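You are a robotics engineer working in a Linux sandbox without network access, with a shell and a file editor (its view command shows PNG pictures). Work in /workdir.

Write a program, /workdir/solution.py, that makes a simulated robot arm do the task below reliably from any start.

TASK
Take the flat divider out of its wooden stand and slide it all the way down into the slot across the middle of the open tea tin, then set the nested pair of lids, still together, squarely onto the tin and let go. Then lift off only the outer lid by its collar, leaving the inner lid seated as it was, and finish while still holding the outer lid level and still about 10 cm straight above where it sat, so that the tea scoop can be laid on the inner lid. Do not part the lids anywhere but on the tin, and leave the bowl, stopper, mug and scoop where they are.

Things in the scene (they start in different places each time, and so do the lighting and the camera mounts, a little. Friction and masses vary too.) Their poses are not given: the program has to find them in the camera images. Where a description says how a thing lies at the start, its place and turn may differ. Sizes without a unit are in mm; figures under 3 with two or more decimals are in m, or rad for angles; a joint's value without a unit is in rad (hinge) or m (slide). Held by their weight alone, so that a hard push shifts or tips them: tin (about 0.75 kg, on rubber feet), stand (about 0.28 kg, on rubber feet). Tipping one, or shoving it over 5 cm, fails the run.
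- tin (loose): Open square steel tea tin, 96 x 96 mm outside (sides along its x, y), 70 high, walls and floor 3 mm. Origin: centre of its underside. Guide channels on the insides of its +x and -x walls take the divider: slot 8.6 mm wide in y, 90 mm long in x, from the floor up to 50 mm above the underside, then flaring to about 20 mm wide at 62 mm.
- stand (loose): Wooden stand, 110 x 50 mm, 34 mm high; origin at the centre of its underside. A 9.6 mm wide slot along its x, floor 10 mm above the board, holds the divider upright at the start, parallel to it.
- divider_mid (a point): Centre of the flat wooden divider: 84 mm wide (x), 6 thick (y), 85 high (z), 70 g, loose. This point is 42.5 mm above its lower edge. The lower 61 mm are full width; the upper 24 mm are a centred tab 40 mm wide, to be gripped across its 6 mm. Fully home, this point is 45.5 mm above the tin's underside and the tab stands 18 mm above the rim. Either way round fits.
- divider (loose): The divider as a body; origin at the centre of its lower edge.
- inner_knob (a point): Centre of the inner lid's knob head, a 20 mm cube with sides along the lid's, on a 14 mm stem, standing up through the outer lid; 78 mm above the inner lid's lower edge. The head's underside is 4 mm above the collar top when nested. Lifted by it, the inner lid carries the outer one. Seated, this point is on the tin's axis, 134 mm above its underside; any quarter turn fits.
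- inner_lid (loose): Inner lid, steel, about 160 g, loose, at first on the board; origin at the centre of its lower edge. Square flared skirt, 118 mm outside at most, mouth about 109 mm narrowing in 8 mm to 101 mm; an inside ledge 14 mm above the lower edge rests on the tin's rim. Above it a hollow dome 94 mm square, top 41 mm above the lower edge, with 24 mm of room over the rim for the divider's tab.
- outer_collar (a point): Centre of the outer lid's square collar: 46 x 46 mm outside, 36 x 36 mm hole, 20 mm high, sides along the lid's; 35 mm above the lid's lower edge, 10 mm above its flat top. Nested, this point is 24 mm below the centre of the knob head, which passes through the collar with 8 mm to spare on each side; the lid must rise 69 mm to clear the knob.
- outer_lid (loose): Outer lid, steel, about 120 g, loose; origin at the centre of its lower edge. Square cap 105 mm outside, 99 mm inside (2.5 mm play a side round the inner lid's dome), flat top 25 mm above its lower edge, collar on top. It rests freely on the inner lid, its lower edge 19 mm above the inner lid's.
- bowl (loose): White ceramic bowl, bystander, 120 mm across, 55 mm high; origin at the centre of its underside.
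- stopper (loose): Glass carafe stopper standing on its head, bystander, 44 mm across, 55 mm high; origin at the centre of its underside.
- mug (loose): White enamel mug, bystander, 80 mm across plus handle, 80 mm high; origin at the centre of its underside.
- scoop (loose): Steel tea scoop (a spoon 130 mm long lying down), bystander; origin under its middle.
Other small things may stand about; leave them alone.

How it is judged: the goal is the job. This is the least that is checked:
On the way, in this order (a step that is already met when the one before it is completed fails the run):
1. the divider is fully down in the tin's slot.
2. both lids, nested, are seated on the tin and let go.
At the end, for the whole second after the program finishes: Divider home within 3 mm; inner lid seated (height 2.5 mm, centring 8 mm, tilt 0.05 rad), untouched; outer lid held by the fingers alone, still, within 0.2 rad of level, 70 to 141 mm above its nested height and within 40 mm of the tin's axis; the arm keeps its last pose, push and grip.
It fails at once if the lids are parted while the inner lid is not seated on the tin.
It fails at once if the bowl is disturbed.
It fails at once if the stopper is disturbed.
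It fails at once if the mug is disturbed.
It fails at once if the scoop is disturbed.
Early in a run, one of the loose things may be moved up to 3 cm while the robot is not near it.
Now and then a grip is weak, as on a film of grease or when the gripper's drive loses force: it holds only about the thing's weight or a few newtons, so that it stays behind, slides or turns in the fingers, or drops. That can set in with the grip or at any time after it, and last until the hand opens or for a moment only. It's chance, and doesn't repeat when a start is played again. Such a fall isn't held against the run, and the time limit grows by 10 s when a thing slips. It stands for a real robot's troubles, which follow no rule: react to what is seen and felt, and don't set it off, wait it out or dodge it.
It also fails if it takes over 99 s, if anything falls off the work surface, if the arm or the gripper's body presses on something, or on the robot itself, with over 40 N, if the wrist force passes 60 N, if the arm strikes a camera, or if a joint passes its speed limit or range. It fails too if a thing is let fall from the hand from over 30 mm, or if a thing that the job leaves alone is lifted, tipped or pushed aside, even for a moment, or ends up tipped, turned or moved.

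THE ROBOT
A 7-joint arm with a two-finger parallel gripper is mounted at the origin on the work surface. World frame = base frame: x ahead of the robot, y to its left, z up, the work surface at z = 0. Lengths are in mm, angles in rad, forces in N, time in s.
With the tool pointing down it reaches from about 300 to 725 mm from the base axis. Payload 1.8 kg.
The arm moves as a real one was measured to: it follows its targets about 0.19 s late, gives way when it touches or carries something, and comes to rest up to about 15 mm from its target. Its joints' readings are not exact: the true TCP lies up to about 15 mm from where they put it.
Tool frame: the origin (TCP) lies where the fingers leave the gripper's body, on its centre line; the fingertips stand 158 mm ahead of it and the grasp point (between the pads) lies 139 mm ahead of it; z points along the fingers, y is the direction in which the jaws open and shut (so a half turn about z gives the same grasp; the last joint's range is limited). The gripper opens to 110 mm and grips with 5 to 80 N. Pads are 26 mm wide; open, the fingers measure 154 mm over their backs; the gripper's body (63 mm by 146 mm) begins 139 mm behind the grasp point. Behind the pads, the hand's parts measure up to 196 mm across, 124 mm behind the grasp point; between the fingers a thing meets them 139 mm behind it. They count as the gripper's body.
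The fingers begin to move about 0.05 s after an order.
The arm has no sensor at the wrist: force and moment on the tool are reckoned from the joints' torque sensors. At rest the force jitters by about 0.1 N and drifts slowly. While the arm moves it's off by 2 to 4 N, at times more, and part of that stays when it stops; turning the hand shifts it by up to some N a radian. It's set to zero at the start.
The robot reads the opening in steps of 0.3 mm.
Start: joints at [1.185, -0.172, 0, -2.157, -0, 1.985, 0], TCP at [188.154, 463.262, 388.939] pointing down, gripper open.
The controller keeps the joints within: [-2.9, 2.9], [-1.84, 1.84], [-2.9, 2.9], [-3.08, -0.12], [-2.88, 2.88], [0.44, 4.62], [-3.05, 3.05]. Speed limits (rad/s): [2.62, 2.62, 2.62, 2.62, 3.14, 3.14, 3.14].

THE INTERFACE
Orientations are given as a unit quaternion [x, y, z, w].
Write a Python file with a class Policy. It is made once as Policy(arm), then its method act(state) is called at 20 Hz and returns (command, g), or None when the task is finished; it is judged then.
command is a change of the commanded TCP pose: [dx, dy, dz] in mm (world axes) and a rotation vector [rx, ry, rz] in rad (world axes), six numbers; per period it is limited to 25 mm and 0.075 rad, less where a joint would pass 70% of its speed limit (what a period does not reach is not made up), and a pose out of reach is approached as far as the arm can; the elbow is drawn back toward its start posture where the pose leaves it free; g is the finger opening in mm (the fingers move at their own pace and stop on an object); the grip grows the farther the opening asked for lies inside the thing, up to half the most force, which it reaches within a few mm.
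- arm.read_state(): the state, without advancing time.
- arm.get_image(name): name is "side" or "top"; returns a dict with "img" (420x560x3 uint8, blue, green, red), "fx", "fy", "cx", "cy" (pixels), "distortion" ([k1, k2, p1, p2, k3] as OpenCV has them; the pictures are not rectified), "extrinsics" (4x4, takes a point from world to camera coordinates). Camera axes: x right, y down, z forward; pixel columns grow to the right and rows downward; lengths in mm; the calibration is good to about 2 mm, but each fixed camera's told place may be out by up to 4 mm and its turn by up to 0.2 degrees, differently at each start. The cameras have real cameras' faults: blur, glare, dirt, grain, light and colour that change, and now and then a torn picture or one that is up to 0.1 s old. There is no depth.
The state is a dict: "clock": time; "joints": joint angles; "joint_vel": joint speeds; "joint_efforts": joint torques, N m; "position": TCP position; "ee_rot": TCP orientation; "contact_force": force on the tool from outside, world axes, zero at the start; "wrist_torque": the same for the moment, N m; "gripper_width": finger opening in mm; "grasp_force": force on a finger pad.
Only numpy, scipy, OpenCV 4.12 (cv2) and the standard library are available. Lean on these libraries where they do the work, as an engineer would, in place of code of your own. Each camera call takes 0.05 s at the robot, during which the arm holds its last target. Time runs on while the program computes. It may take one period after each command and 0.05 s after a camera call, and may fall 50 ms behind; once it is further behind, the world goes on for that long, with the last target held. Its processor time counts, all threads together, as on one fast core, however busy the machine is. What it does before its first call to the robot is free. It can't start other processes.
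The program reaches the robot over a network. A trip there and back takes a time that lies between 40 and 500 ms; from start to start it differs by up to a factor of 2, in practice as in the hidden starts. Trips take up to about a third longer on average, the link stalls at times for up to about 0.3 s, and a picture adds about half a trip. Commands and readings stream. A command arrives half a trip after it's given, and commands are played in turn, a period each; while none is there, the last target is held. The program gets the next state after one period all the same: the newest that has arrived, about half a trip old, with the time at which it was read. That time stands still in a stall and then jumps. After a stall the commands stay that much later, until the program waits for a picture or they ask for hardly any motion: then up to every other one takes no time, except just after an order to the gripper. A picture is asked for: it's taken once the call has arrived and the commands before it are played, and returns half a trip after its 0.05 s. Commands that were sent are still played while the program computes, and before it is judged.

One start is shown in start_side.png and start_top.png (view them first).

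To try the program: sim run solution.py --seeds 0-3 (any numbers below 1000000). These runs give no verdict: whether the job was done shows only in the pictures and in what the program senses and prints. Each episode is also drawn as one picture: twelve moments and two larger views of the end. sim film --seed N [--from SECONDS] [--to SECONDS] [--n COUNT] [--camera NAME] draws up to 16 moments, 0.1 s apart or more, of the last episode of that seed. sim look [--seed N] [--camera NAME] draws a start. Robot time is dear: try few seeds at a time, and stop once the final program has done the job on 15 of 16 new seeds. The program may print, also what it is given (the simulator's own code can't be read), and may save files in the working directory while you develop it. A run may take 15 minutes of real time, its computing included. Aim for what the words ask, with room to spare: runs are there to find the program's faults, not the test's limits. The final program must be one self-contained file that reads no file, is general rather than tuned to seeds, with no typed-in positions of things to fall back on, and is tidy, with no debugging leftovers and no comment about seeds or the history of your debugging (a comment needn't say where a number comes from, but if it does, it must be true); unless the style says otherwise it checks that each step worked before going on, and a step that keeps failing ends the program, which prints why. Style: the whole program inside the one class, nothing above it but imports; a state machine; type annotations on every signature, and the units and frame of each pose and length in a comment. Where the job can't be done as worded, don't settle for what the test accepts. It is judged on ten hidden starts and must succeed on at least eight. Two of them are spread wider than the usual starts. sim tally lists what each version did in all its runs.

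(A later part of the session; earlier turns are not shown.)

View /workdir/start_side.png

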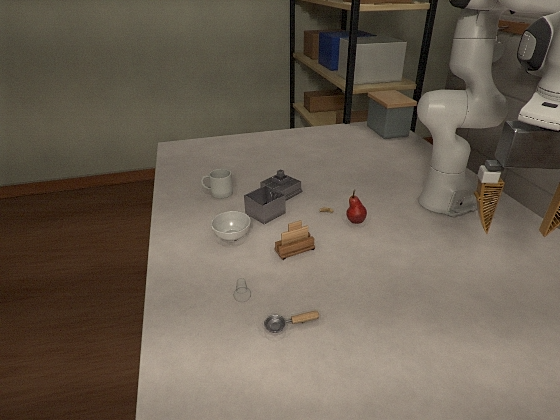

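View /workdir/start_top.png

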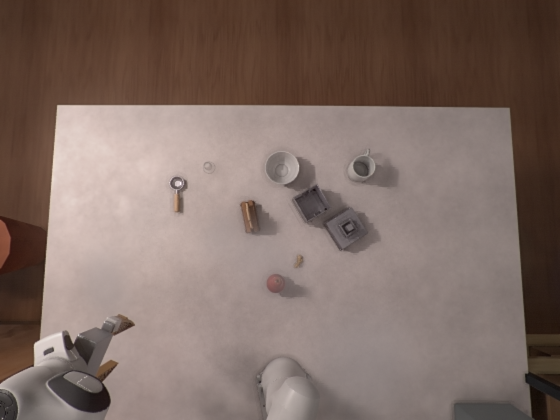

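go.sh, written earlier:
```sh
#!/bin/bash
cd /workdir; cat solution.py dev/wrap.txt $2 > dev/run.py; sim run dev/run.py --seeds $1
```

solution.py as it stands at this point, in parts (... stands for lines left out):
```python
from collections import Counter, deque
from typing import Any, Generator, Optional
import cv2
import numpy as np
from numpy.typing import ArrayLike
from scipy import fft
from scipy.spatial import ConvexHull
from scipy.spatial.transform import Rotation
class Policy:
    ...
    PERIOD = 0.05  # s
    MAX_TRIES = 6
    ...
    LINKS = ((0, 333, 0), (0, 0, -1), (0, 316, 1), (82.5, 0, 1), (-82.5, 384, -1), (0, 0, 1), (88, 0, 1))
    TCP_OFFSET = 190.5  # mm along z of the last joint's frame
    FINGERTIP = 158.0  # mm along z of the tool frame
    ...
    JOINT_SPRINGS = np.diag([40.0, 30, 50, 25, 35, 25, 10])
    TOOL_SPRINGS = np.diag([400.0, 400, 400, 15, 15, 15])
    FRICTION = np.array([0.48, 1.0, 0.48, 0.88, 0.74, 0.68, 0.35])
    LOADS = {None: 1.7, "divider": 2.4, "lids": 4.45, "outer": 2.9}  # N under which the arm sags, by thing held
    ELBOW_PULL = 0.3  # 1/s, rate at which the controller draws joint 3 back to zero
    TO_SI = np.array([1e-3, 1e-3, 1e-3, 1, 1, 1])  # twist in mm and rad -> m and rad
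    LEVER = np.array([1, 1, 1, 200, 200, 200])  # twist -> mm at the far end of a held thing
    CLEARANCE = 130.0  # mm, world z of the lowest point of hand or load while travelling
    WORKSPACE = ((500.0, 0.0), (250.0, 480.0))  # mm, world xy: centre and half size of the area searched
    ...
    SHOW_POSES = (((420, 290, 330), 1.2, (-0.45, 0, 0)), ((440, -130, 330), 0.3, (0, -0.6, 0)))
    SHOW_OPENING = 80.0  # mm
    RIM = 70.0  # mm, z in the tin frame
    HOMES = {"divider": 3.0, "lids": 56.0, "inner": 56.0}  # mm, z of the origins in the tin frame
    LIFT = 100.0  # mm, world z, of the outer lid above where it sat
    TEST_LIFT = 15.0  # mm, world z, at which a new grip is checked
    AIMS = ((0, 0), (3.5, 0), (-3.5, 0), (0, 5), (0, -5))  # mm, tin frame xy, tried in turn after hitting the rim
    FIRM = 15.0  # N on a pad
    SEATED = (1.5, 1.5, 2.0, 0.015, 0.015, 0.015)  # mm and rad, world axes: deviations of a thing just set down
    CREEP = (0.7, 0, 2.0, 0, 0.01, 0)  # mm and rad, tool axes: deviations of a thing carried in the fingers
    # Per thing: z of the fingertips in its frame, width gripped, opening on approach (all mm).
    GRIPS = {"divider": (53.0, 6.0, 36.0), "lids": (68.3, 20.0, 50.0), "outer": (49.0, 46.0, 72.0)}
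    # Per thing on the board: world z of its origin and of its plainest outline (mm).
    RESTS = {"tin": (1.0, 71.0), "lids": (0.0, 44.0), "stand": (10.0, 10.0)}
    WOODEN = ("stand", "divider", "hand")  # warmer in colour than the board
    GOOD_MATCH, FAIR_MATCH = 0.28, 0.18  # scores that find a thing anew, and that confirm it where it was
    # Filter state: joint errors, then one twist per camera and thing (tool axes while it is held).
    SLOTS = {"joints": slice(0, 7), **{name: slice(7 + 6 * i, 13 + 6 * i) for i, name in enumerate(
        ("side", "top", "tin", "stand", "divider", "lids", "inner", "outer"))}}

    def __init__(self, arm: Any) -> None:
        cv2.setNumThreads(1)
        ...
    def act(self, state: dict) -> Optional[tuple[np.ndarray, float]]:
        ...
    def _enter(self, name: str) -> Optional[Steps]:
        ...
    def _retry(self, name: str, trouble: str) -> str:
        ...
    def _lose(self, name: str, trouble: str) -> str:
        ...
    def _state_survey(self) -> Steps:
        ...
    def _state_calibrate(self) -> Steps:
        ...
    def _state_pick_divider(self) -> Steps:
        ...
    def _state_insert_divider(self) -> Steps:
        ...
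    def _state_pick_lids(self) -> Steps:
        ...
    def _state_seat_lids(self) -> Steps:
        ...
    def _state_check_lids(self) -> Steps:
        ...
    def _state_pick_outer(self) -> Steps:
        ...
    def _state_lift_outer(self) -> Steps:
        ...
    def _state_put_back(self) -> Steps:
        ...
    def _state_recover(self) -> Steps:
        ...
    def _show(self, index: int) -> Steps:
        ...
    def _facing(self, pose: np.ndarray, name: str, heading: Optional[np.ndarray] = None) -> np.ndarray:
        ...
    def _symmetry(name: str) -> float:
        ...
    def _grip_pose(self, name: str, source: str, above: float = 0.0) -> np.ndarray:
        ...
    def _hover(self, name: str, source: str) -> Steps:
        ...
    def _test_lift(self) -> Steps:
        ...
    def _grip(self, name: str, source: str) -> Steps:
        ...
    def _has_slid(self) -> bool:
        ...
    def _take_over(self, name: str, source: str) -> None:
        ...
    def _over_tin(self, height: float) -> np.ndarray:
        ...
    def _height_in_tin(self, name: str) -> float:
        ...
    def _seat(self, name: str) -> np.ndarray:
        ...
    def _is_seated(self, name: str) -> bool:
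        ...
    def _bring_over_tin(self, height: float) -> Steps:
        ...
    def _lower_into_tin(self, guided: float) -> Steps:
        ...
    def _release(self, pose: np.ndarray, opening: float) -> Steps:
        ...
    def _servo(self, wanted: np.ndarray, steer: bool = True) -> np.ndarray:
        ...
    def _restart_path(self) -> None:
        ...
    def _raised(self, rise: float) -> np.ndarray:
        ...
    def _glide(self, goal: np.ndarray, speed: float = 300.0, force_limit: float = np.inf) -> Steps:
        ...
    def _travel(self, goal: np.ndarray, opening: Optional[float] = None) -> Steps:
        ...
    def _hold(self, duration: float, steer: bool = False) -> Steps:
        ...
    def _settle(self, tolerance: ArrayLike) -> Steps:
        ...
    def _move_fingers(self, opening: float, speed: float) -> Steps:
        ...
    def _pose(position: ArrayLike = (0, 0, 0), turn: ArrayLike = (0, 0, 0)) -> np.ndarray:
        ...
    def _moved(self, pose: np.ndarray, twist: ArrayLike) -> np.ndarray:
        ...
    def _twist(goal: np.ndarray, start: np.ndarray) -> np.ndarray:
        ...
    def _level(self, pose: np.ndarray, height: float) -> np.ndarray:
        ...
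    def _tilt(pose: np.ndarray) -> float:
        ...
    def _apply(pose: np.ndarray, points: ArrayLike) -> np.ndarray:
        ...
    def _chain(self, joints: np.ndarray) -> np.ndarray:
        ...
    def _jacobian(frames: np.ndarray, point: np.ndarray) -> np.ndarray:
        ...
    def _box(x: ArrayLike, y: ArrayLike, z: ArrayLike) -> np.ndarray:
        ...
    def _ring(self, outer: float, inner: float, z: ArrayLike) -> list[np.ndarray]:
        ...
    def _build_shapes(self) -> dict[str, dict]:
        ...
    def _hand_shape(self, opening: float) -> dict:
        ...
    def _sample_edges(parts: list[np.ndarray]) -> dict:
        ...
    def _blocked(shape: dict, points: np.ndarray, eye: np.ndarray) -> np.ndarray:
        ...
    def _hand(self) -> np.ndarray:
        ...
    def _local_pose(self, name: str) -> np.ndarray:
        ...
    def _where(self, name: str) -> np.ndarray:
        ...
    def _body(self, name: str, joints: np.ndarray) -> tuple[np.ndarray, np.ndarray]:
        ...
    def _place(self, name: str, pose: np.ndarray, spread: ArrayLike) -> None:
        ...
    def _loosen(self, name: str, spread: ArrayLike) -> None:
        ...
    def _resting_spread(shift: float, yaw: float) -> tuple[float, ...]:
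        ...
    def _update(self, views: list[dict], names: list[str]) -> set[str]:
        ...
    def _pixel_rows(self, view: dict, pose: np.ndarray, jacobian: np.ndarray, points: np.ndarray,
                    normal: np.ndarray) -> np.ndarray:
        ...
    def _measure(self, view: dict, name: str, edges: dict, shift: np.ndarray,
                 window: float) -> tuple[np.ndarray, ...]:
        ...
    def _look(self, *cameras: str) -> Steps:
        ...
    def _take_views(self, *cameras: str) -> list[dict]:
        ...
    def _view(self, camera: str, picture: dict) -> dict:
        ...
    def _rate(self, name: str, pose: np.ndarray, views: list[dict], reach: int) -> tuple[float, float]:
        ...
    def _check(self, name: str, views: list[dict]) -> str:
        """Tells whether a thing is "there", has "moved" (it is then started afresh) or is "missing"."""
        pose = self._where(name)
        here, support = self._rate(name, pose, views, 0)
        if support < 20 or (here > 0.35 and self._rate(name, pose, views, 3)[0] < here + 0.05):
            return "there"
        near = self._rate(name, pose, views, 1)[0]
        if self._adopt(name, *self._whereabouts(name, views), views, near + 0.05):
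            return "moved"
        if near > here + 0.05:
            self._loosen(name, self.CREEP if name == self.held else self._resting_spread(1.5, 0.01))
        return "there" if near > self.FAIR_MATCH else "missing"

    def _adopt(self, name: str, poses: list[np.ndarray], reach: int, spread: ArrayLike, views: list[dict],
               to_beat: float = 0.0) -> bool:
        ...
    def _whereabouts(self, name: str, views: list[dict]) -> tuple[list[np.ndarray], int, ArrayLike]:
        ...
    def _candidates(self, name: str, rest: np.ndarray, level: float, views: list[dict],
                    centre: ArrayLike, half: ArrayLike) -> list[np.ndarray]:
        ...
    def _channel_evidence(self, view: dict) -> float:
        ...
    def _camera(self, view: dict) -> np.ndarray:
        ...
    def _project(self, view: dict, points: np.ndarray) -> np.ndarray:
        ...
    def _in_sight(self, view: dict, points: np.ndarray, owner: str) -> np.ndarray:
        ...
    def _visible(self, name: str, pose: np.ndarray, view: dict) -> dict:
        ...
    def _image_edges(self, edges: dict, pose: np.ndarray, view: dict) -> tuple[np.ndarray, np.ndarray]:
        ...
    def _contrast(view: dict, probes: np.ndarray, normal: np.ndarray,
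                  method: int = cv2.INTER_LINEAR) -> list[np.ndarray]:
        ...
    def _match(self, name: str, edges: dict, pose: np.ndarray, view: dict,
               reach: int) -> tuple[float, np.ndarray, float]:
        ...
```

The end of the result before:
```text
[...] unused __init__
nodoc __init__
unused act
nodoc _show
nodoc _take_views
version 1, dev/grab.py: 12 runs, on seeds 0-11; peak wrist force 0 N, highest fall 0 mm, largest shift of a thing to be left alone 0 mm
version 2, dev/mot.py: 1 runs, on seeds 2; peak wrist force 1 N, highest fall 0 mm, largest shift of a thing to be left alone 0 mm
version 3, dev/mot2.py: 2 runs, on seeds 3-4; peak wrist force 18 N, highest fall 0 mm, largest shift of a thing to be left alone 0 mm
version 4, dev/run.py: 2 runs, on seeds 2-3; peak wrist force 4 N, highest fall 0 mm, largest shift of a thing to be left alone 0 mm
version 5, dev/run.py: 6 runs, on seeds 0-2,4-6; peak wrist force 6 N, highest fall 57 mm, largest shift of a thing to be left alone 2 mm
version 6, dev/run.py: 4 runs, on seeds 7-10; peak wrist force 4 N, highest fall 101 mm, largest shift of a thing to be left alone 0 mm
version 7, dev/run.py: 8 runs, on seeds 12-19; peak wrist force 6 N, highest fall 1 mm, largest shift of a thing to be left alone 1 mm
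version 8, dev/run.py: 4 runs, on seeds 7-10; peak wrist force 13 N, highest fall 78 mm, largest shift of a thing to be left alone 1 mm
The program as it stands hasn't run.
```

```bash
cd /workdir && sim run solution.py --seeds 20-23 2>&1 | tail -60; sim tally | tail -2
```

```text
seed 20: ran (44.84 s, 1.36 s of it while the program computed)
  peaks (forces smoothed over 0.04 s; joint_speed as a share of its limit): {'wrist_N': 5.38, 'joint_speed': 0.36}
  printed:
    Done: divider home, inner lid seated, outer lid held above it.
seed 21: ran (49.99 s, 1.13 s of it while the program computed)
  peaks (forces smoothed over 0.04 s; joint_speed as a share of its limit): {'wrist_N': 3.79, 'joint_speed': 0.53}
  printed:
    48.5 s: the inner lid is no longer seen seated
    Giving up: the inner lid is no longer seen seated.
seed 22: ran (47.86 s, 1.35 s of it while the program computed)
  peaks (forces smoothed over 0.04 s; joint_speed as a share of its limit): {'wrist_N': 4.15, 'joint_speed': 0.54}
  printed:
    Done: divider home, inner lid seated, outer lid held above it.
seed 23: ran (43.57 s, 1.02 s of it while the program computed)
  peaks (forces smoothed over 0.04 s; joint_speed as a share of its limit): {'wrist_N': 4.21, 'joint_speed': 0.38}
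  printed:
    Done: divider home, inner lid seated, outer lid held above it.
seed 20 drawn, picture: /workdir/pics/film_43_20.png
seed 21 drawn, picture: /workdir/pics/film_43_21.png
seed 22 drawn, picture: /workdir/pics/film_43_22.png
seed 23 drawn, picture: /workdir/pics/film_43_23.png
4 run
version 8, dev/run.py: 4 runs, on seeds 7-10; peak wrist force 13 N, highest fall 78 mm, largest shift of a thing to be left alone 1 mm
version 9, solution.py as it stands: 4 runs, on seeds 20-23; peak wrist force 5 N, highest fall 1 mm, largest shift of a thing to be left alone 0 mm
```

View /workdir/pics/film_43_21.png

```bash
cd /workdir && cat dev/wrap.txt dev/go.sh dev/ov.py dev/est.py
```

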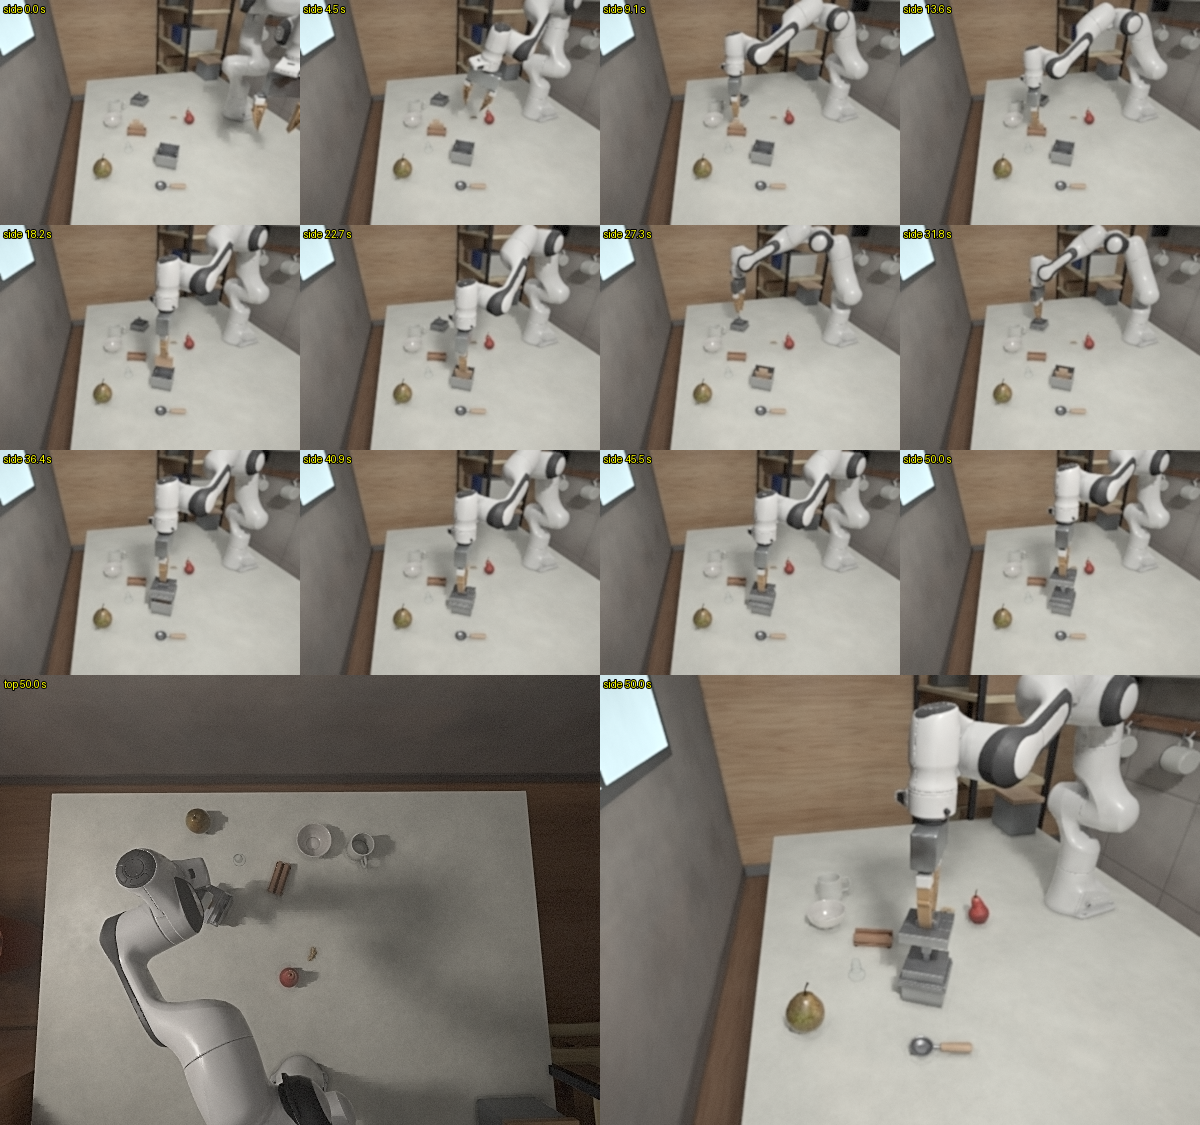

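```text


import pickle, copy
np.set_printoptions(precision=2, suppress=True, linewidth=220)
Base = Policy
class Policy(Base):
    def __init__(s, arm):
        s.log=[]; s.pics=[]; s.cur=''; super().__init__(arm)
    def _enter(s, name):
        s.cur=name; print('%.1f >> %s'%(s.state['clock'],name)); return super()._enter(name)
    def _view(s, cam, pic):
        s.pics.append(dict(pic, name=cam, state=s.state, est=s.est.copy(), cov=s.cov.copy(), anchors=dict(s.anchors), held=s.held, cur=s.cur))
        return super()._view(cam, pic)
    def _check(s, name, views):
        old=s._where(name); r=super()._check(name, views)
        if r!='there': print('   check',name,r,np.array(s._rate(name,old,views,0)),s._twist(s._where(name),old))
        return r
    def _update(s, views, names):
        seen=super()._update(views,names)
        s.pics[-1]['post']=(s.est.copy(),dict(s.anchors),s.held)
        if s.held: print('   inhand',s.held,s._twist(s._local_pose(s.held),s.anchors[s.held])*[1,1,1,100,100,100],'' if {'hand',s.held,'tin'}<=seen else sorted(seen))
        return seen
    def _settle(s,tol):
        t=s.state['clock']; yield from super()._settle(tol)
        print('   settle %.2f'%(s.state['clock']-t),(s.path[-1]-s._hand())[:3]@(0,0,185,1))
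    def _release(s,p,op):
        print('   release',s._twist(s._where(s.held),s._facing(s._where('tin'),'tin',s._where(s.held)[:2,0]))*[1,1,1,100,100,100],s.state['contact_force'])
        yield from super()._release(p,op)
    def act(s, st):
        try: out=super().act(st)
        except Exception:
            import traceback; print(traceback.format_exc()); out=None
        s.log.append(dict(st,cur=s.cur,want=s.path[-1],est=s.est[:7].copy(),held=s.held,g=s.opening,trim=s.trim.copy(),lean=s.lean.copy(),sent=s.sent))
        if out is None:
            tag='%05d'%(int(abs(s.pics[0]['extrinsics'][0][3])*1e4)%100000); print('tag',tag)
            pickle.dump((s.log,s.pics),open('/workdir/data/r_%s.pkl'%tag,'wb'))
        return out
#!/bin/bash
cd /workdir; cat solution.py dev/wrap.txt $2 > dev/run.py; sim run dev/run.py --seeds $1
from lg import *
def restore(d,post=False):
    P=mk(d['state']);P.est,P.cov,P.anchors,P.held=d['est'].copy(),d['cov'].copy(),dict(d['anchors']),d['held']
    if post and 'post' in d: P.est,P.anchors,P.held=d['post']
    return P,P._view(d['name'],d)
def draw(P,v,at,k=4,h=60,dots=True):
    c=P._project(v,at);M=np.array([[k,0,k*(h-c[0])],[0,k,k*(h-c[1])]]);im=cv2.warpAffine(v['img'],M,(2*h*k,2*h*k),flags=cv2.INTER_CUBIC);y=30
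    for n in ['hand',*P.anchors]*dots:
        pose=P._where(n);e=P._visible(n,pose,v)
        if not len(e['points']):continue
        for p,o in zip(P._project(v,P._apply(pose,e['points'])),e['outline']): cv2.circle(im,tuple(int(round(x)) for x in M@np.r_[p,1]),1,(0,255,0) if o else (255,255,0),-1)
        a=P._match(n,e,pose,v,0);b=P._match(n,e,pose,v,3);cv2.putText(im,'%s %.2f %.2f %s %d'%(n,a[0],b[0],b[1],a[2]),(4,y),0,.45,(0,0,255),1);y+=15
    return im
def sheet(A,n=4,f='z.png'):
    A=A+[A[0]*0]*(-len(A)%n);cv2.imwrite(f,np.vstack([np.hstack(A[i:i+n]) for i in range(0,len(A),n)]))
if __name__=='__main__':
    A=[]
    for a in sys.argv[1:]:
        tag,t=a.split(':');pics=pickle.load(open(f'data/r_{tag}.pkl','rb'))[1]
        d=min([p for p in pics if p['name']==('top' if t[-1]=='t' else 'side')],key=lambda p:abs(p['state']['clock']-float(t.rstrip('t'))))
        P,v=restore(d);im=draw(P,v,P._hand()[:3]@[0,0,170,1]);cv2.putText(im,'%s %.1f %s'%(tag,d['state']['clock'],d['cur']),(4,14),0,.5,(0,0,0),1);A.append(im)
    sheet(A)
from ov import *
for d in pickle.load(open(f'data/r_{sys.argv[1]}.pkl','rb'))[1]:
    if 'post' in d:
        P,v=restore(d,True);s=d['state'];q=np.array([0,.3,0,-2.1,0,2.4,0]);print('%.1f'%s['clock'],d['cur'],(P._chain(q+P.est[:7])[7]-P._chain(q)[7])[:3]@[0,0,158,1],P._local_pose(P.held)[:3,3] if P.held else '',P._where('tin')[:3,3],P.est[7:13]*[1,1,1,1e3,1e3,1e3])
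```

```bash
cd /workdir && dev/go.sh 21 2>&1 | tail -60
```

```text
seed 21: ran (50.38 s, 1.43 s of it while the program computed)
  peaks (forces smoothed over 0.04 s; joint_speed as a share of its limit): {'wrist_N': 3.77, 'joint_speed': 0.53}
  printed:
    0.0 >> survey
    0.6 >> calibrate
       check tin moved [ -0.02 180.77] [ 14.   -26.     0.03  -0.     0.    -0.04]
    7.6 >> pick_divider
       settle 2.00 [-1.4  -0.54 -0.67]
       inhand divider [ 0.07  0.03 -0.12  0.02 -0.23 -0.02] 
    15.6 >> insert_divider
       inhand divider [-0.59  0.08 -2.35 -0.01 -0.15 -0.01] 
       settle 1.14 [ 0.21  1.47 -0.24]
       release [ 0.61  0.68  4.02  0.23 -0.24  0.03] [-0.04 -1.27  3.57]
    24.4 >> pick_lids
       settle 0.45 [-0.04 -0.19  0.98]
       inhand lids [-0.1   0.01  0.05  0.01 -0.24 -0.01] 
    32.7 >> seat_lids
       inhand lids [-0.94  0.1  -1.08  0.4   0.24 -0.13] 
       settle 0.70 [-0.    0.99  1.49]
       release [ 1.42  0.55 56.81  0.16 -0.3  -0.01] [ 0.7  -2.09  1.55]
    41.2 >> check_lids
    42.2 >> pick_outer
       settle 0.53 [ 0.35 -0.    0.77]
       check inner moved [ 0.26 53.28] [ 0.  0. 18.  0.  0.  0.]
       inhand outer [-0.47  0.01 -0.39  0.04 -0.06 -0.04] 
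       inhand outer [-0.53  0.02 -0.42  0.07 -0.18 -0.06] 
    46.1 >> lift_outer
       inhand outer [-0.37  0.02  0.49 -0.03 -0.05 -0.15] 
    48.9 s: the inner lid is no longer seen seated
    48.9 >> failed
    Giving up: the inner lid is no longer seen seated.
    tag 04285
seed 21 drawn, picture: /workdir/pics/film_44_21.png
1 run
```

```bash
cd /workdir && python3 dev/ov.py 04285:41.9 04285:45.6 04285:46.0 04285:48.8 && cat dev/lg.py | head -20
```

View /workdir/z.png

```text
from u import *
sys.path.insert(0,'.');import solution
def mk(st):
    class A:
        def read_state(s): return st
    return solution.Policy(A())
if __name__=='__main__':
  log,pics=pickle.load(open(f'data/r_{sys.argv[1]}.pkl','rb'));P=mk(log[0]);np.set_printoptions(precision=1)
  for l in log[::int(sys.argv[4])]:
    if float(sys.argv[2])<=l['clock']<=float(sys.argv[3]):
        H=P._chain(l['joints']+l['est'])[7]
        print('%.2f'%l['clock'],l['cur'][:8],'tip',H[:3]@[0,0,158,1],'err',(l['want']-H)[:3]@[0,0,185,1],'F',l['contact_force'],'g %.1f w %.1f f %.1f'%(l['g'],l['gripper_width'],l['grasp_force']),'lean',l['lean'],'trim',l['trim'][:3],'v',(l['joint_vel']*1e3).astype(int))
```

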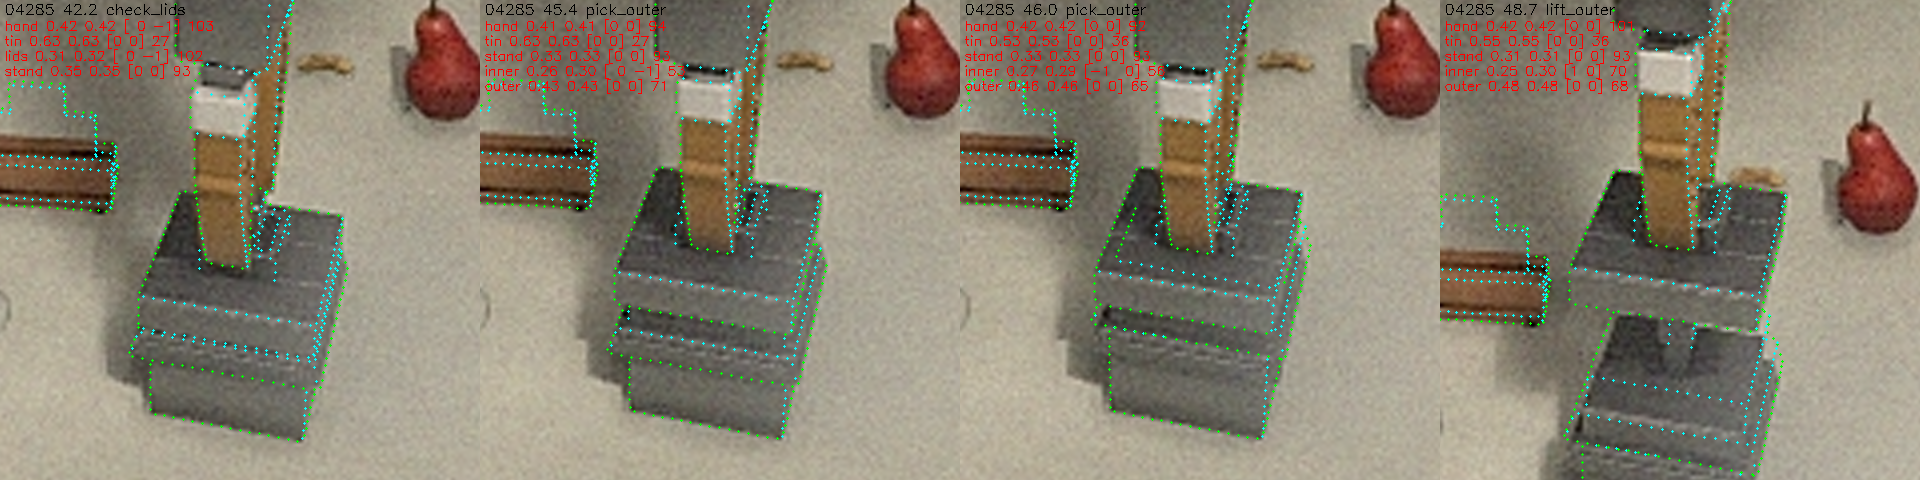

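```bash
cd /workdir && cat > dev/rise.py <<'EOF'
from ov import *
import glob,os
np.set_printoptions(precision=2,suppress=True,linewidth=200)
for f in sorted(glob.glob('data/r_*.pkl'),key=os.path.getmtime):
    log,pics=pickle.load(open(f,'rb'))
    for d in pics:
        if d['name']!='side' or 'tin' not in d['anchors']: continue
        for n in ('inner','lids','divider'):
            if n in d['anchors'] and d['held']!=n:
                try:P,v=restore(d)
                except Exception as e: continue
                P.shapes['stand']=P.shapes['empty stand']
                if np.linalg.norm((P._where(n)-P._where('tin'))[:2,3])>20: continue
                seat=P._seat(n)
                r=[P._rate(n,P._pose((0,0,z))@seat,[v],1) for z in range(0,50,6)]
                sc=np.array([a*min(1,b/20) for a,b in r])
                print(f[7:12],'%.1f'%d['state']['clock'],d['cur'][:10].ljust(10),n.ljust(7),'h %.1f'%(P._height_in_tin(n)-P.HOMES[n]),sc,'sup %d'%r[0][1],'margin %.2f'%(sc[1:].max()-sc[0]), '<<<' if sc[1:].max()>sc[0] else '')
EOF
python3 dev/rise.py | sort -k4,4 -s
```

```text
50343 66.7 recover    inner   h 1.9 [0.42 0.37 0.22 0.22 0.25 0.22 0.22 0.22 0.25] sup 58 margin -0.05 
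46983 86.1 recover    inner   h 0.0 [0.21 0.25 0.21 0.09 0.12 0.13 0.1  0.07 0.07] sup 53 margin 0.04 <<<
88513 86.2 recover    inner   h 0.7 [0.3  0.31 0.26 0.2  0.15 0.17 0.12 0.1  0.1 ] sup 57 margin 0.01 <<<
65965 50.4 put_back   inner   h 1.4 [0.51 0.49 0.27 0.26 0.28 0.23 0.17 0.17 0.19] sup 49 margin -0.02 
65965 51.8 put_back   inner   h 1.3 [0.49 0.46 0.25 0.26 0.27 0.2  0.17 0.18 0.18] sup 49 margin -0.03 
65965 55.6 put_back   inner   h 1.2 [0.5  0.5  0.22 0.23 0.25 0.15 0.18 0.17 0.19] sup 48 margin 0.00 <<<
65965 56.2 put_back   inner   h 1.2 [0.51 0.46 0.24 0.25 0.26 0.19 0.18 0.18 0.18] sup 49 margin -0.05 
65965 57.5 put_back   inner   h 1.2 [0.49 0.46 0.24 0.25 0.25 0.18 0.18 0.17 0.19] sup 48 margin -0.03 
50343 76.3 put_back   inner   h 1.7 [0.46 0.42 0.32 0.32 0.32 0.31 0.2  0.22 0.25] sup 50 margin -0.04 
50343 77.7 put_back   inner   h 1.7 [0.47 0.41 0.3  0.3  0.31 0.32 0.21 0.21 0.25] sup 50 margin -0.06 
88513 76.8 put_back   inner   h 0.0 [0.28 0.28 0.26 0.16 0.17 0.21 0.15 0.1  0.15] sup 52 margin -0.01 
88513 78.2 put_back   inner   h 0.9 [0.32 0.27 0.22 0.14 0.17 0.21 0.14 0.08 0.13] sup 56 margin -0.05 
00614 24.4 pick_lids  divider h 0.0 [0.55 0.54 0.44 0.28 0.15 0.23 0.2  0.16 0.14] sup 33 margin -0.01 
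01384 25.7 pick_lids  divider h 0.0 [0.43 0.4  0.32 0.09 0.06 0.07 0.07 0.21 0.07] sup 28 margin -0.02 
07236 25.4 pick_lids  divider h 0.0 [0.52 0.49 0.41 0.28 0.19 0.2  0.37 0.34 0.19] sup 35 margin -0.02 
82875 38.8 pick_lids  divider h 0.0 [0.6  0.58 0.5  0.32 0.09 0.1  0.22 0.2  0.11] sup 27 margin -0.02 
15731 24.3 pick_lids  divider h 0.0 [0.5  0.45 0.32 0.04 0.09 0.1  0.07 0.21 0.19] sup 30 margin -0.05 
49034 27.1 pick_lids  divider h 0.0 [0.54 0.54 0.46 0.3  0.23 0.13 0.26 0.25 0.18] sup 32 margin 0.00 <<<
65699 24.3 pick_lids  divider h 0.0 [0.25 0.36 0.34 0.19 0.34 0.35 0.36 0.34 0.26] sup 31 margin 0.11 <<<
62135 25.2 pick_lids  divider h 0.0 [0.43 0.44 0.43 0.21 0.25 0.25 0.25 0.11 0.22] sup 29 margin 0.01 <<<
65965 26.0 pick_lids  divider h 0.0 [0.56 0.53 0.45 0.2  0.09 0.15 0.13 0.23 0.08] sup 32 margin -0.03 
50343 36.4 pick_lids  divider h 0.0 [0.38 0.41 0.41 0.32 0.16 0.29 0.4  0.37 0.17] sup 33 margin 0.04 <<<
46983 46.5 pick_lids  divider h 0.0 [0.62 0.59 0.48 0.22 0.15 0.2  0.16 0.11 0.11] sup 28 margin -0.03 
88513 35.4 pick_lids  divider h 0.0 [0.61 0.6  0.47 0.24 0.11 0.2  0.2  0.2  0.14] sup 26 margin -0.02 
04285 28.2 pick_lids  divider h 0.0 [0.53 0.51 0.34 0.17 0.16 0.18 0.12 0.11 0.11] sup 31 margin -0.02 
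88513 55.0 pick_lids  lids    h 1.1 [0.37 0.38 0.21 0.12 0.12 0.15 0.12 0.06 0.13] sup 112 margin 0.01 <<<
88513 60.5 pick_lids  lids    h 1.3 [0.37 0.38 0.2  0.1  0.12 0.15 0.12 0.07 0.13] sup 112 margin 0.01 <<<
46983 31.6 pick_divid divider h 1.4 [0.51 0.53 0.5  0.27 0.15 0.23 0.22 0.2  0.19] sup 25 margin 0.01 <<<
00614 40.5 pick_outer inner   h 0.0 [0.46 0.46 0.21 0.29 0.32 0.32 0.21 0.24 0.22] sup 56 margin -0.00 
00614 43.2 lift_outer inner   h 1.1 [0.48 0.49 0.3  0.34 0.33 0.21 0.2  0.16 0.16] sup 101 margin 0.02 <<<
01384 41.5 pick_outer inner   h 0.0 [0.33 0.34 0.16 0.31 0.32 0.17 0.17 0.17 0.14] sup 52 margin 0.01 <<<
01384 44.2 lift_outer inner   h 1.5 [0.41 0.39 0.13 0.22 0.21 0.16 0.13 0.13 0.14] sup 87 margin -0.02 
07236 42.5 pick_outer inner   h 0.0 [0.47 0.49 0.38 0.49 0.39 0.24 0.23 0.27 0.24] sup 48 margin 0.02 <<<
07236 45.3 lift_outer inner   h 1.2 [0.43 0.42 0.31 0.35 0.36 0.26 0.2  0.21 0.19] sup 95 margin -0.00 
82875 57.0 pick_outer inner   h 0.0 [0.28 0.28 0.12 0.14 0.23 0.22 0.18 0.15 0.17] sup 53 margin 0.00 <<<
82875 59.7 lift_outer inner   h 1.6 [0.41 0.39 0.14 0.14 0.13 0.14 0.13 0.09 0.17] sup 89 margin -0.01 
15731 39.7 pick_outer inner   h 0.0 [0.47 0.49 0.29 0.45 0.47 0.33 0.26 0.24 0.21] sup 53 margin 0.02 <<<
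15731 42.3 lift_outer inner   h 1.2 [0.53 0.52 0.3  0.33 0.31 0.23 0.18 0.2  0.22] sup 91 margin -0.01 
49034 45.0 pick_outer inner   h 0.0 [0.38 0.37 0.32 0.41 0.38 0.27 0.25 0.26 0.23] sup 50 margin 0.03 <<<
49034 47.7 lift_outer inner   h -1.3 [0.43 0.43 0.3  0.25 0.29 0.26 0.27 0.18 0.21] sup 89 margin -0.00 
65699 55.1 pick_outer inner   h 0.0 [0.51 0.51 0.35 0.51 0.52 0.33 0.2  0.22 0.22] sup 46 margin 0.01 <<<
65699 57.8 lift_outer inner   h 2.0 [0.5  0.51 0.27 0.31 0.32 0.27 0.17 0.17 0.25] sup 98 margin 0.01 <<<
62135 40.7 pick_outer inner   h 0.0 [0.41 0.4  0.28 0.37 0.35 0.24 0.19 0.18 0.16] sup 51 margin -0.00 
62135 43.3 lift_outer inner   h 1.8 [0.49 0.5  0.22 0.22 0.22 0.19 0.13 0.17 0.21] sup 93 margin 0.01 <<<
65965 45.6 pick_outer inner   h 0.0 [0.5  0.53 0.28 0.48 0.43 0.25 0.24 0.24 0.21] sup 47 margin 0.03 <<<
65965 61.3 pick_outer inner   h 1.2 [0.48 0.5  0.24 0.45 0.41 0.19 0.22 0.23 0.19] sup 46 margin 0.02 <<<
65965 64.0 lift_outer inner   h 1.2 [0.49 0.47 0.25 0.33 0.35 0.25 0.18 0.15 0.16] sup 94 margin -0.01 
50343 63.6 pick_outer inner   h 0.0 [0.52 0.52 0.4  0.46 0.39 0.3  0.27 0.27 0.25] sup 55 margin 0.00 <<<
50343 71.1 pick_outer inner   h 1.8 [0.5  0.52 0.37 0.43 0.42 0.25 0.26 0.25 0.2 ] sup 55 margin 0.02 <<<
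50343 81.5 pick_outer inner   h 1.6 [0.49 0.52 0.34 0.48 0.42 0.24 0.27 0.26 0.2 ] sup 55 margin 0.04 <<<
50343 84.2 lift_outer inner   h 1.5 [0.48 0.48 0.37 0.39 0.39 0.21 0.18 0.19 0.22] sup 105 margin -0.00 
46983 83.9 pick_outer inner   h 0.0 [0.19 0.2  0.1  0.1  0.17 0.15 0.13 0.15 0.16] sup 54 margin 0.01 <<<
46983 90.2 pick_outer inner   h 1.0 [0.2  0.2  0.08 0.08 0.19 0.17 0.15 0.14 0.17] sup 55 margin -0.00 
46983 92.8 lift_outer inner   h 1.0 [0.32 0.32 0.1  0.04 0.06 0.12 0.14 0.07 0.06] sup 85 margin 0.00 <<<
88513 82.2 pick_outer inner   h 0.8 [0.29 0.26 0.13 0.17 0.25 0.13 0.15 0.18 0.18] sup 55 margin -0.03 
88513 91.9 pick_outer inner   h 0.7 [0.3  0.28 0.12 0.18 0.25 0.18 0.14 0.16 0.19] sup 55 margin -0.02 
88513 94.5 lift_outer inner   h 0.7 [0.41 0.41 0.17 0.09 0.1  0.16 0.19 0.12 0.13] sup 88 margin -0.00 
04285 45.4 pick_outer inner   h 0.0 [0.3  0.31 0.24 0.36 0.29 0.25 0.24 0.24 0.19] sup 53 margin 0.05 <<<
04285 46.0 pick_outer inner   h 20.1 [0.3  0.3  0.26 0.33 0.29 0.18 0.23 0.22 0.18] sup 54 margin 0.03 <<<
04285 48.7 lift_outer inner   h 20.0 [0.34 0.35 0.29 0.29 0.3  0.21 0.19 0.17 0.2 ] sup 87 margin 0.01 <<<
00614 37.3 check_lids lids    h 0.0 [0.42 0.42 0.25 0.19 0.21 0.17 0.12 0.13 0.14] sup 105 margin -0.00 
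01384 38.3 check_lids lids    h 0.0 [0.36 0.38 0.16 0.16 0.16 0.1  0.1  0.1  0.12] sup 97 margin 0.02 <<<
07236 38.8 check_lids lids    h 0.0 [0.42 0.42 0.3  0.27 0.27 0.24 0.21 0.18 0.19] sup 101 margin 0.00 <<<
82875 53.4 check_lids lids    h 0.0 [0.33 0.35 0.15 0.13 0.16 0.16 0.08 0.08 0.13] sup 99 margin 0.02 <<<
15731 36.5 check_lids lids    h 0.0 [0.47 0.46 0.19 0.26 0.25 0.18 0.12 0.12 0.14] sup 98 margin -0.01 
49034 41.4 check_lids lids    h 0.0 [0.38 0.36 0.25 0.17 0.23 0.23 0.1  0.09 0.12] sup 101 margin -0.02 
65699 51.9 check_lids lids    h 0.0 [0.46 0.45 0.29 0.28 0.29 0.25 0.18 0.19 0.18] sup 91 margin -0.01 
62135 37.5 check_lids lids    h 0.0 [0.39 0.41 0.26 0.21 0.19 0.14 0.11 0.11 0.14] sup 95 margin 0.01 <<<
65965 41.5 check_lids lids    h 0.0 [0.42 0.44 0.23 0.24 0.25 0.18 0.12 0.14 0.16] sup 94 margin 0.02 <<<
50343 59.5 check_lids lids    h 0.0 [0.41 0.46 0.44 0.27 0.3  0.25 0.26 0.14 0.16] sup 99 margin 0.05 <<<
46983 80.4 check_lids lids    h 0.0 [0.32 0.31 0.17 0.12 0.13 0.12 0.12 0.05 0.06] sup 102 margin -0.01 
88513 72.5 check_lids lids    h 0.0 [0.35 0.35 0.17 0.13 0.14 0.16 0.12 0.08 0.11] sup 102 margin 0.00 <<<
04285 42.2 check_lids lids    h 0.0 [0.32 0.32 0.23 0.17 0.17 0.17 0.1  0.1  0.14] sup 102 margin -0.00
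```

```bash
cd /workdir && python3 - <<'EOF'
p = '/workdir/solution.py'
s = open(p).read()
def rep(a, b):
    global s
    assert s.count(a) == 1, (s.count(a), a)
    s = s.replace(a, b)
rep('''        if self._adopt(name, *self._whereabouts(name, views), views, near + 0.05):
''','''        margin = 0.15 if name in self.HALF_HIDDEN and name != self.held else 0.05
        if self._adopt(name, *self._whereabouts(name, views), views, near + margin):
''')
rep('''    GOOD_MATCH, FAIR''','''    HALF_HIDDEN = ("divider", "inner")  # once set down, the edges round them can pass for their own
    GOOD_MATCH, FAIR''')
open(p,'w').write(s)
EOF
cat > dev/t1.py <<'EOF'
from ov import *
A=[]
for tag,t in (('65699',24.3),('50343',36.4),('62135',25.2),('04285',28.2)):
    pics=pickle.load(open(f'data/r_{tag}.pkl','rb'))[1]
    V=[]
    for cam in ('side','top'):
        d=min([p for p in pics if p['name']==cam],key=lambda p:abs(p['state']['clock']-t))
        P,v=restore(d);P.shapes['stand']=P.shapes['empty stand'];V.append(v)
        A+=[draw(P,v,P._where('tin')[:3]@[0,0,60,1],6,32,dots) for dots in (False,True)]
    seat=P._seat('divider');print(tag,np.round([P._rate('divider',P._pose((0,0,z))@seat,V,1)[0] for z in range(0,50,6)],2),P._check('divider',V))
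sheet(A)
EOF
python3 dev/t1.py
```

View /workdir/z.png

```text
65699 [0.47 0.51 0.5  0.41 0.48 0.48 0.47 0.44 0.4 ] there
50343 [0.49 0.5  0.5  0.45 0.36 0.42 0.47 0.45 0.32] there
62135 [0.49 0.5  0.49 0.38 0.39 0.39 0.38 0.3  0.33] there
04285 [0.51 0.5  0.42 0.34 0.33 0.32 0.28 0.27 0.26] there
```

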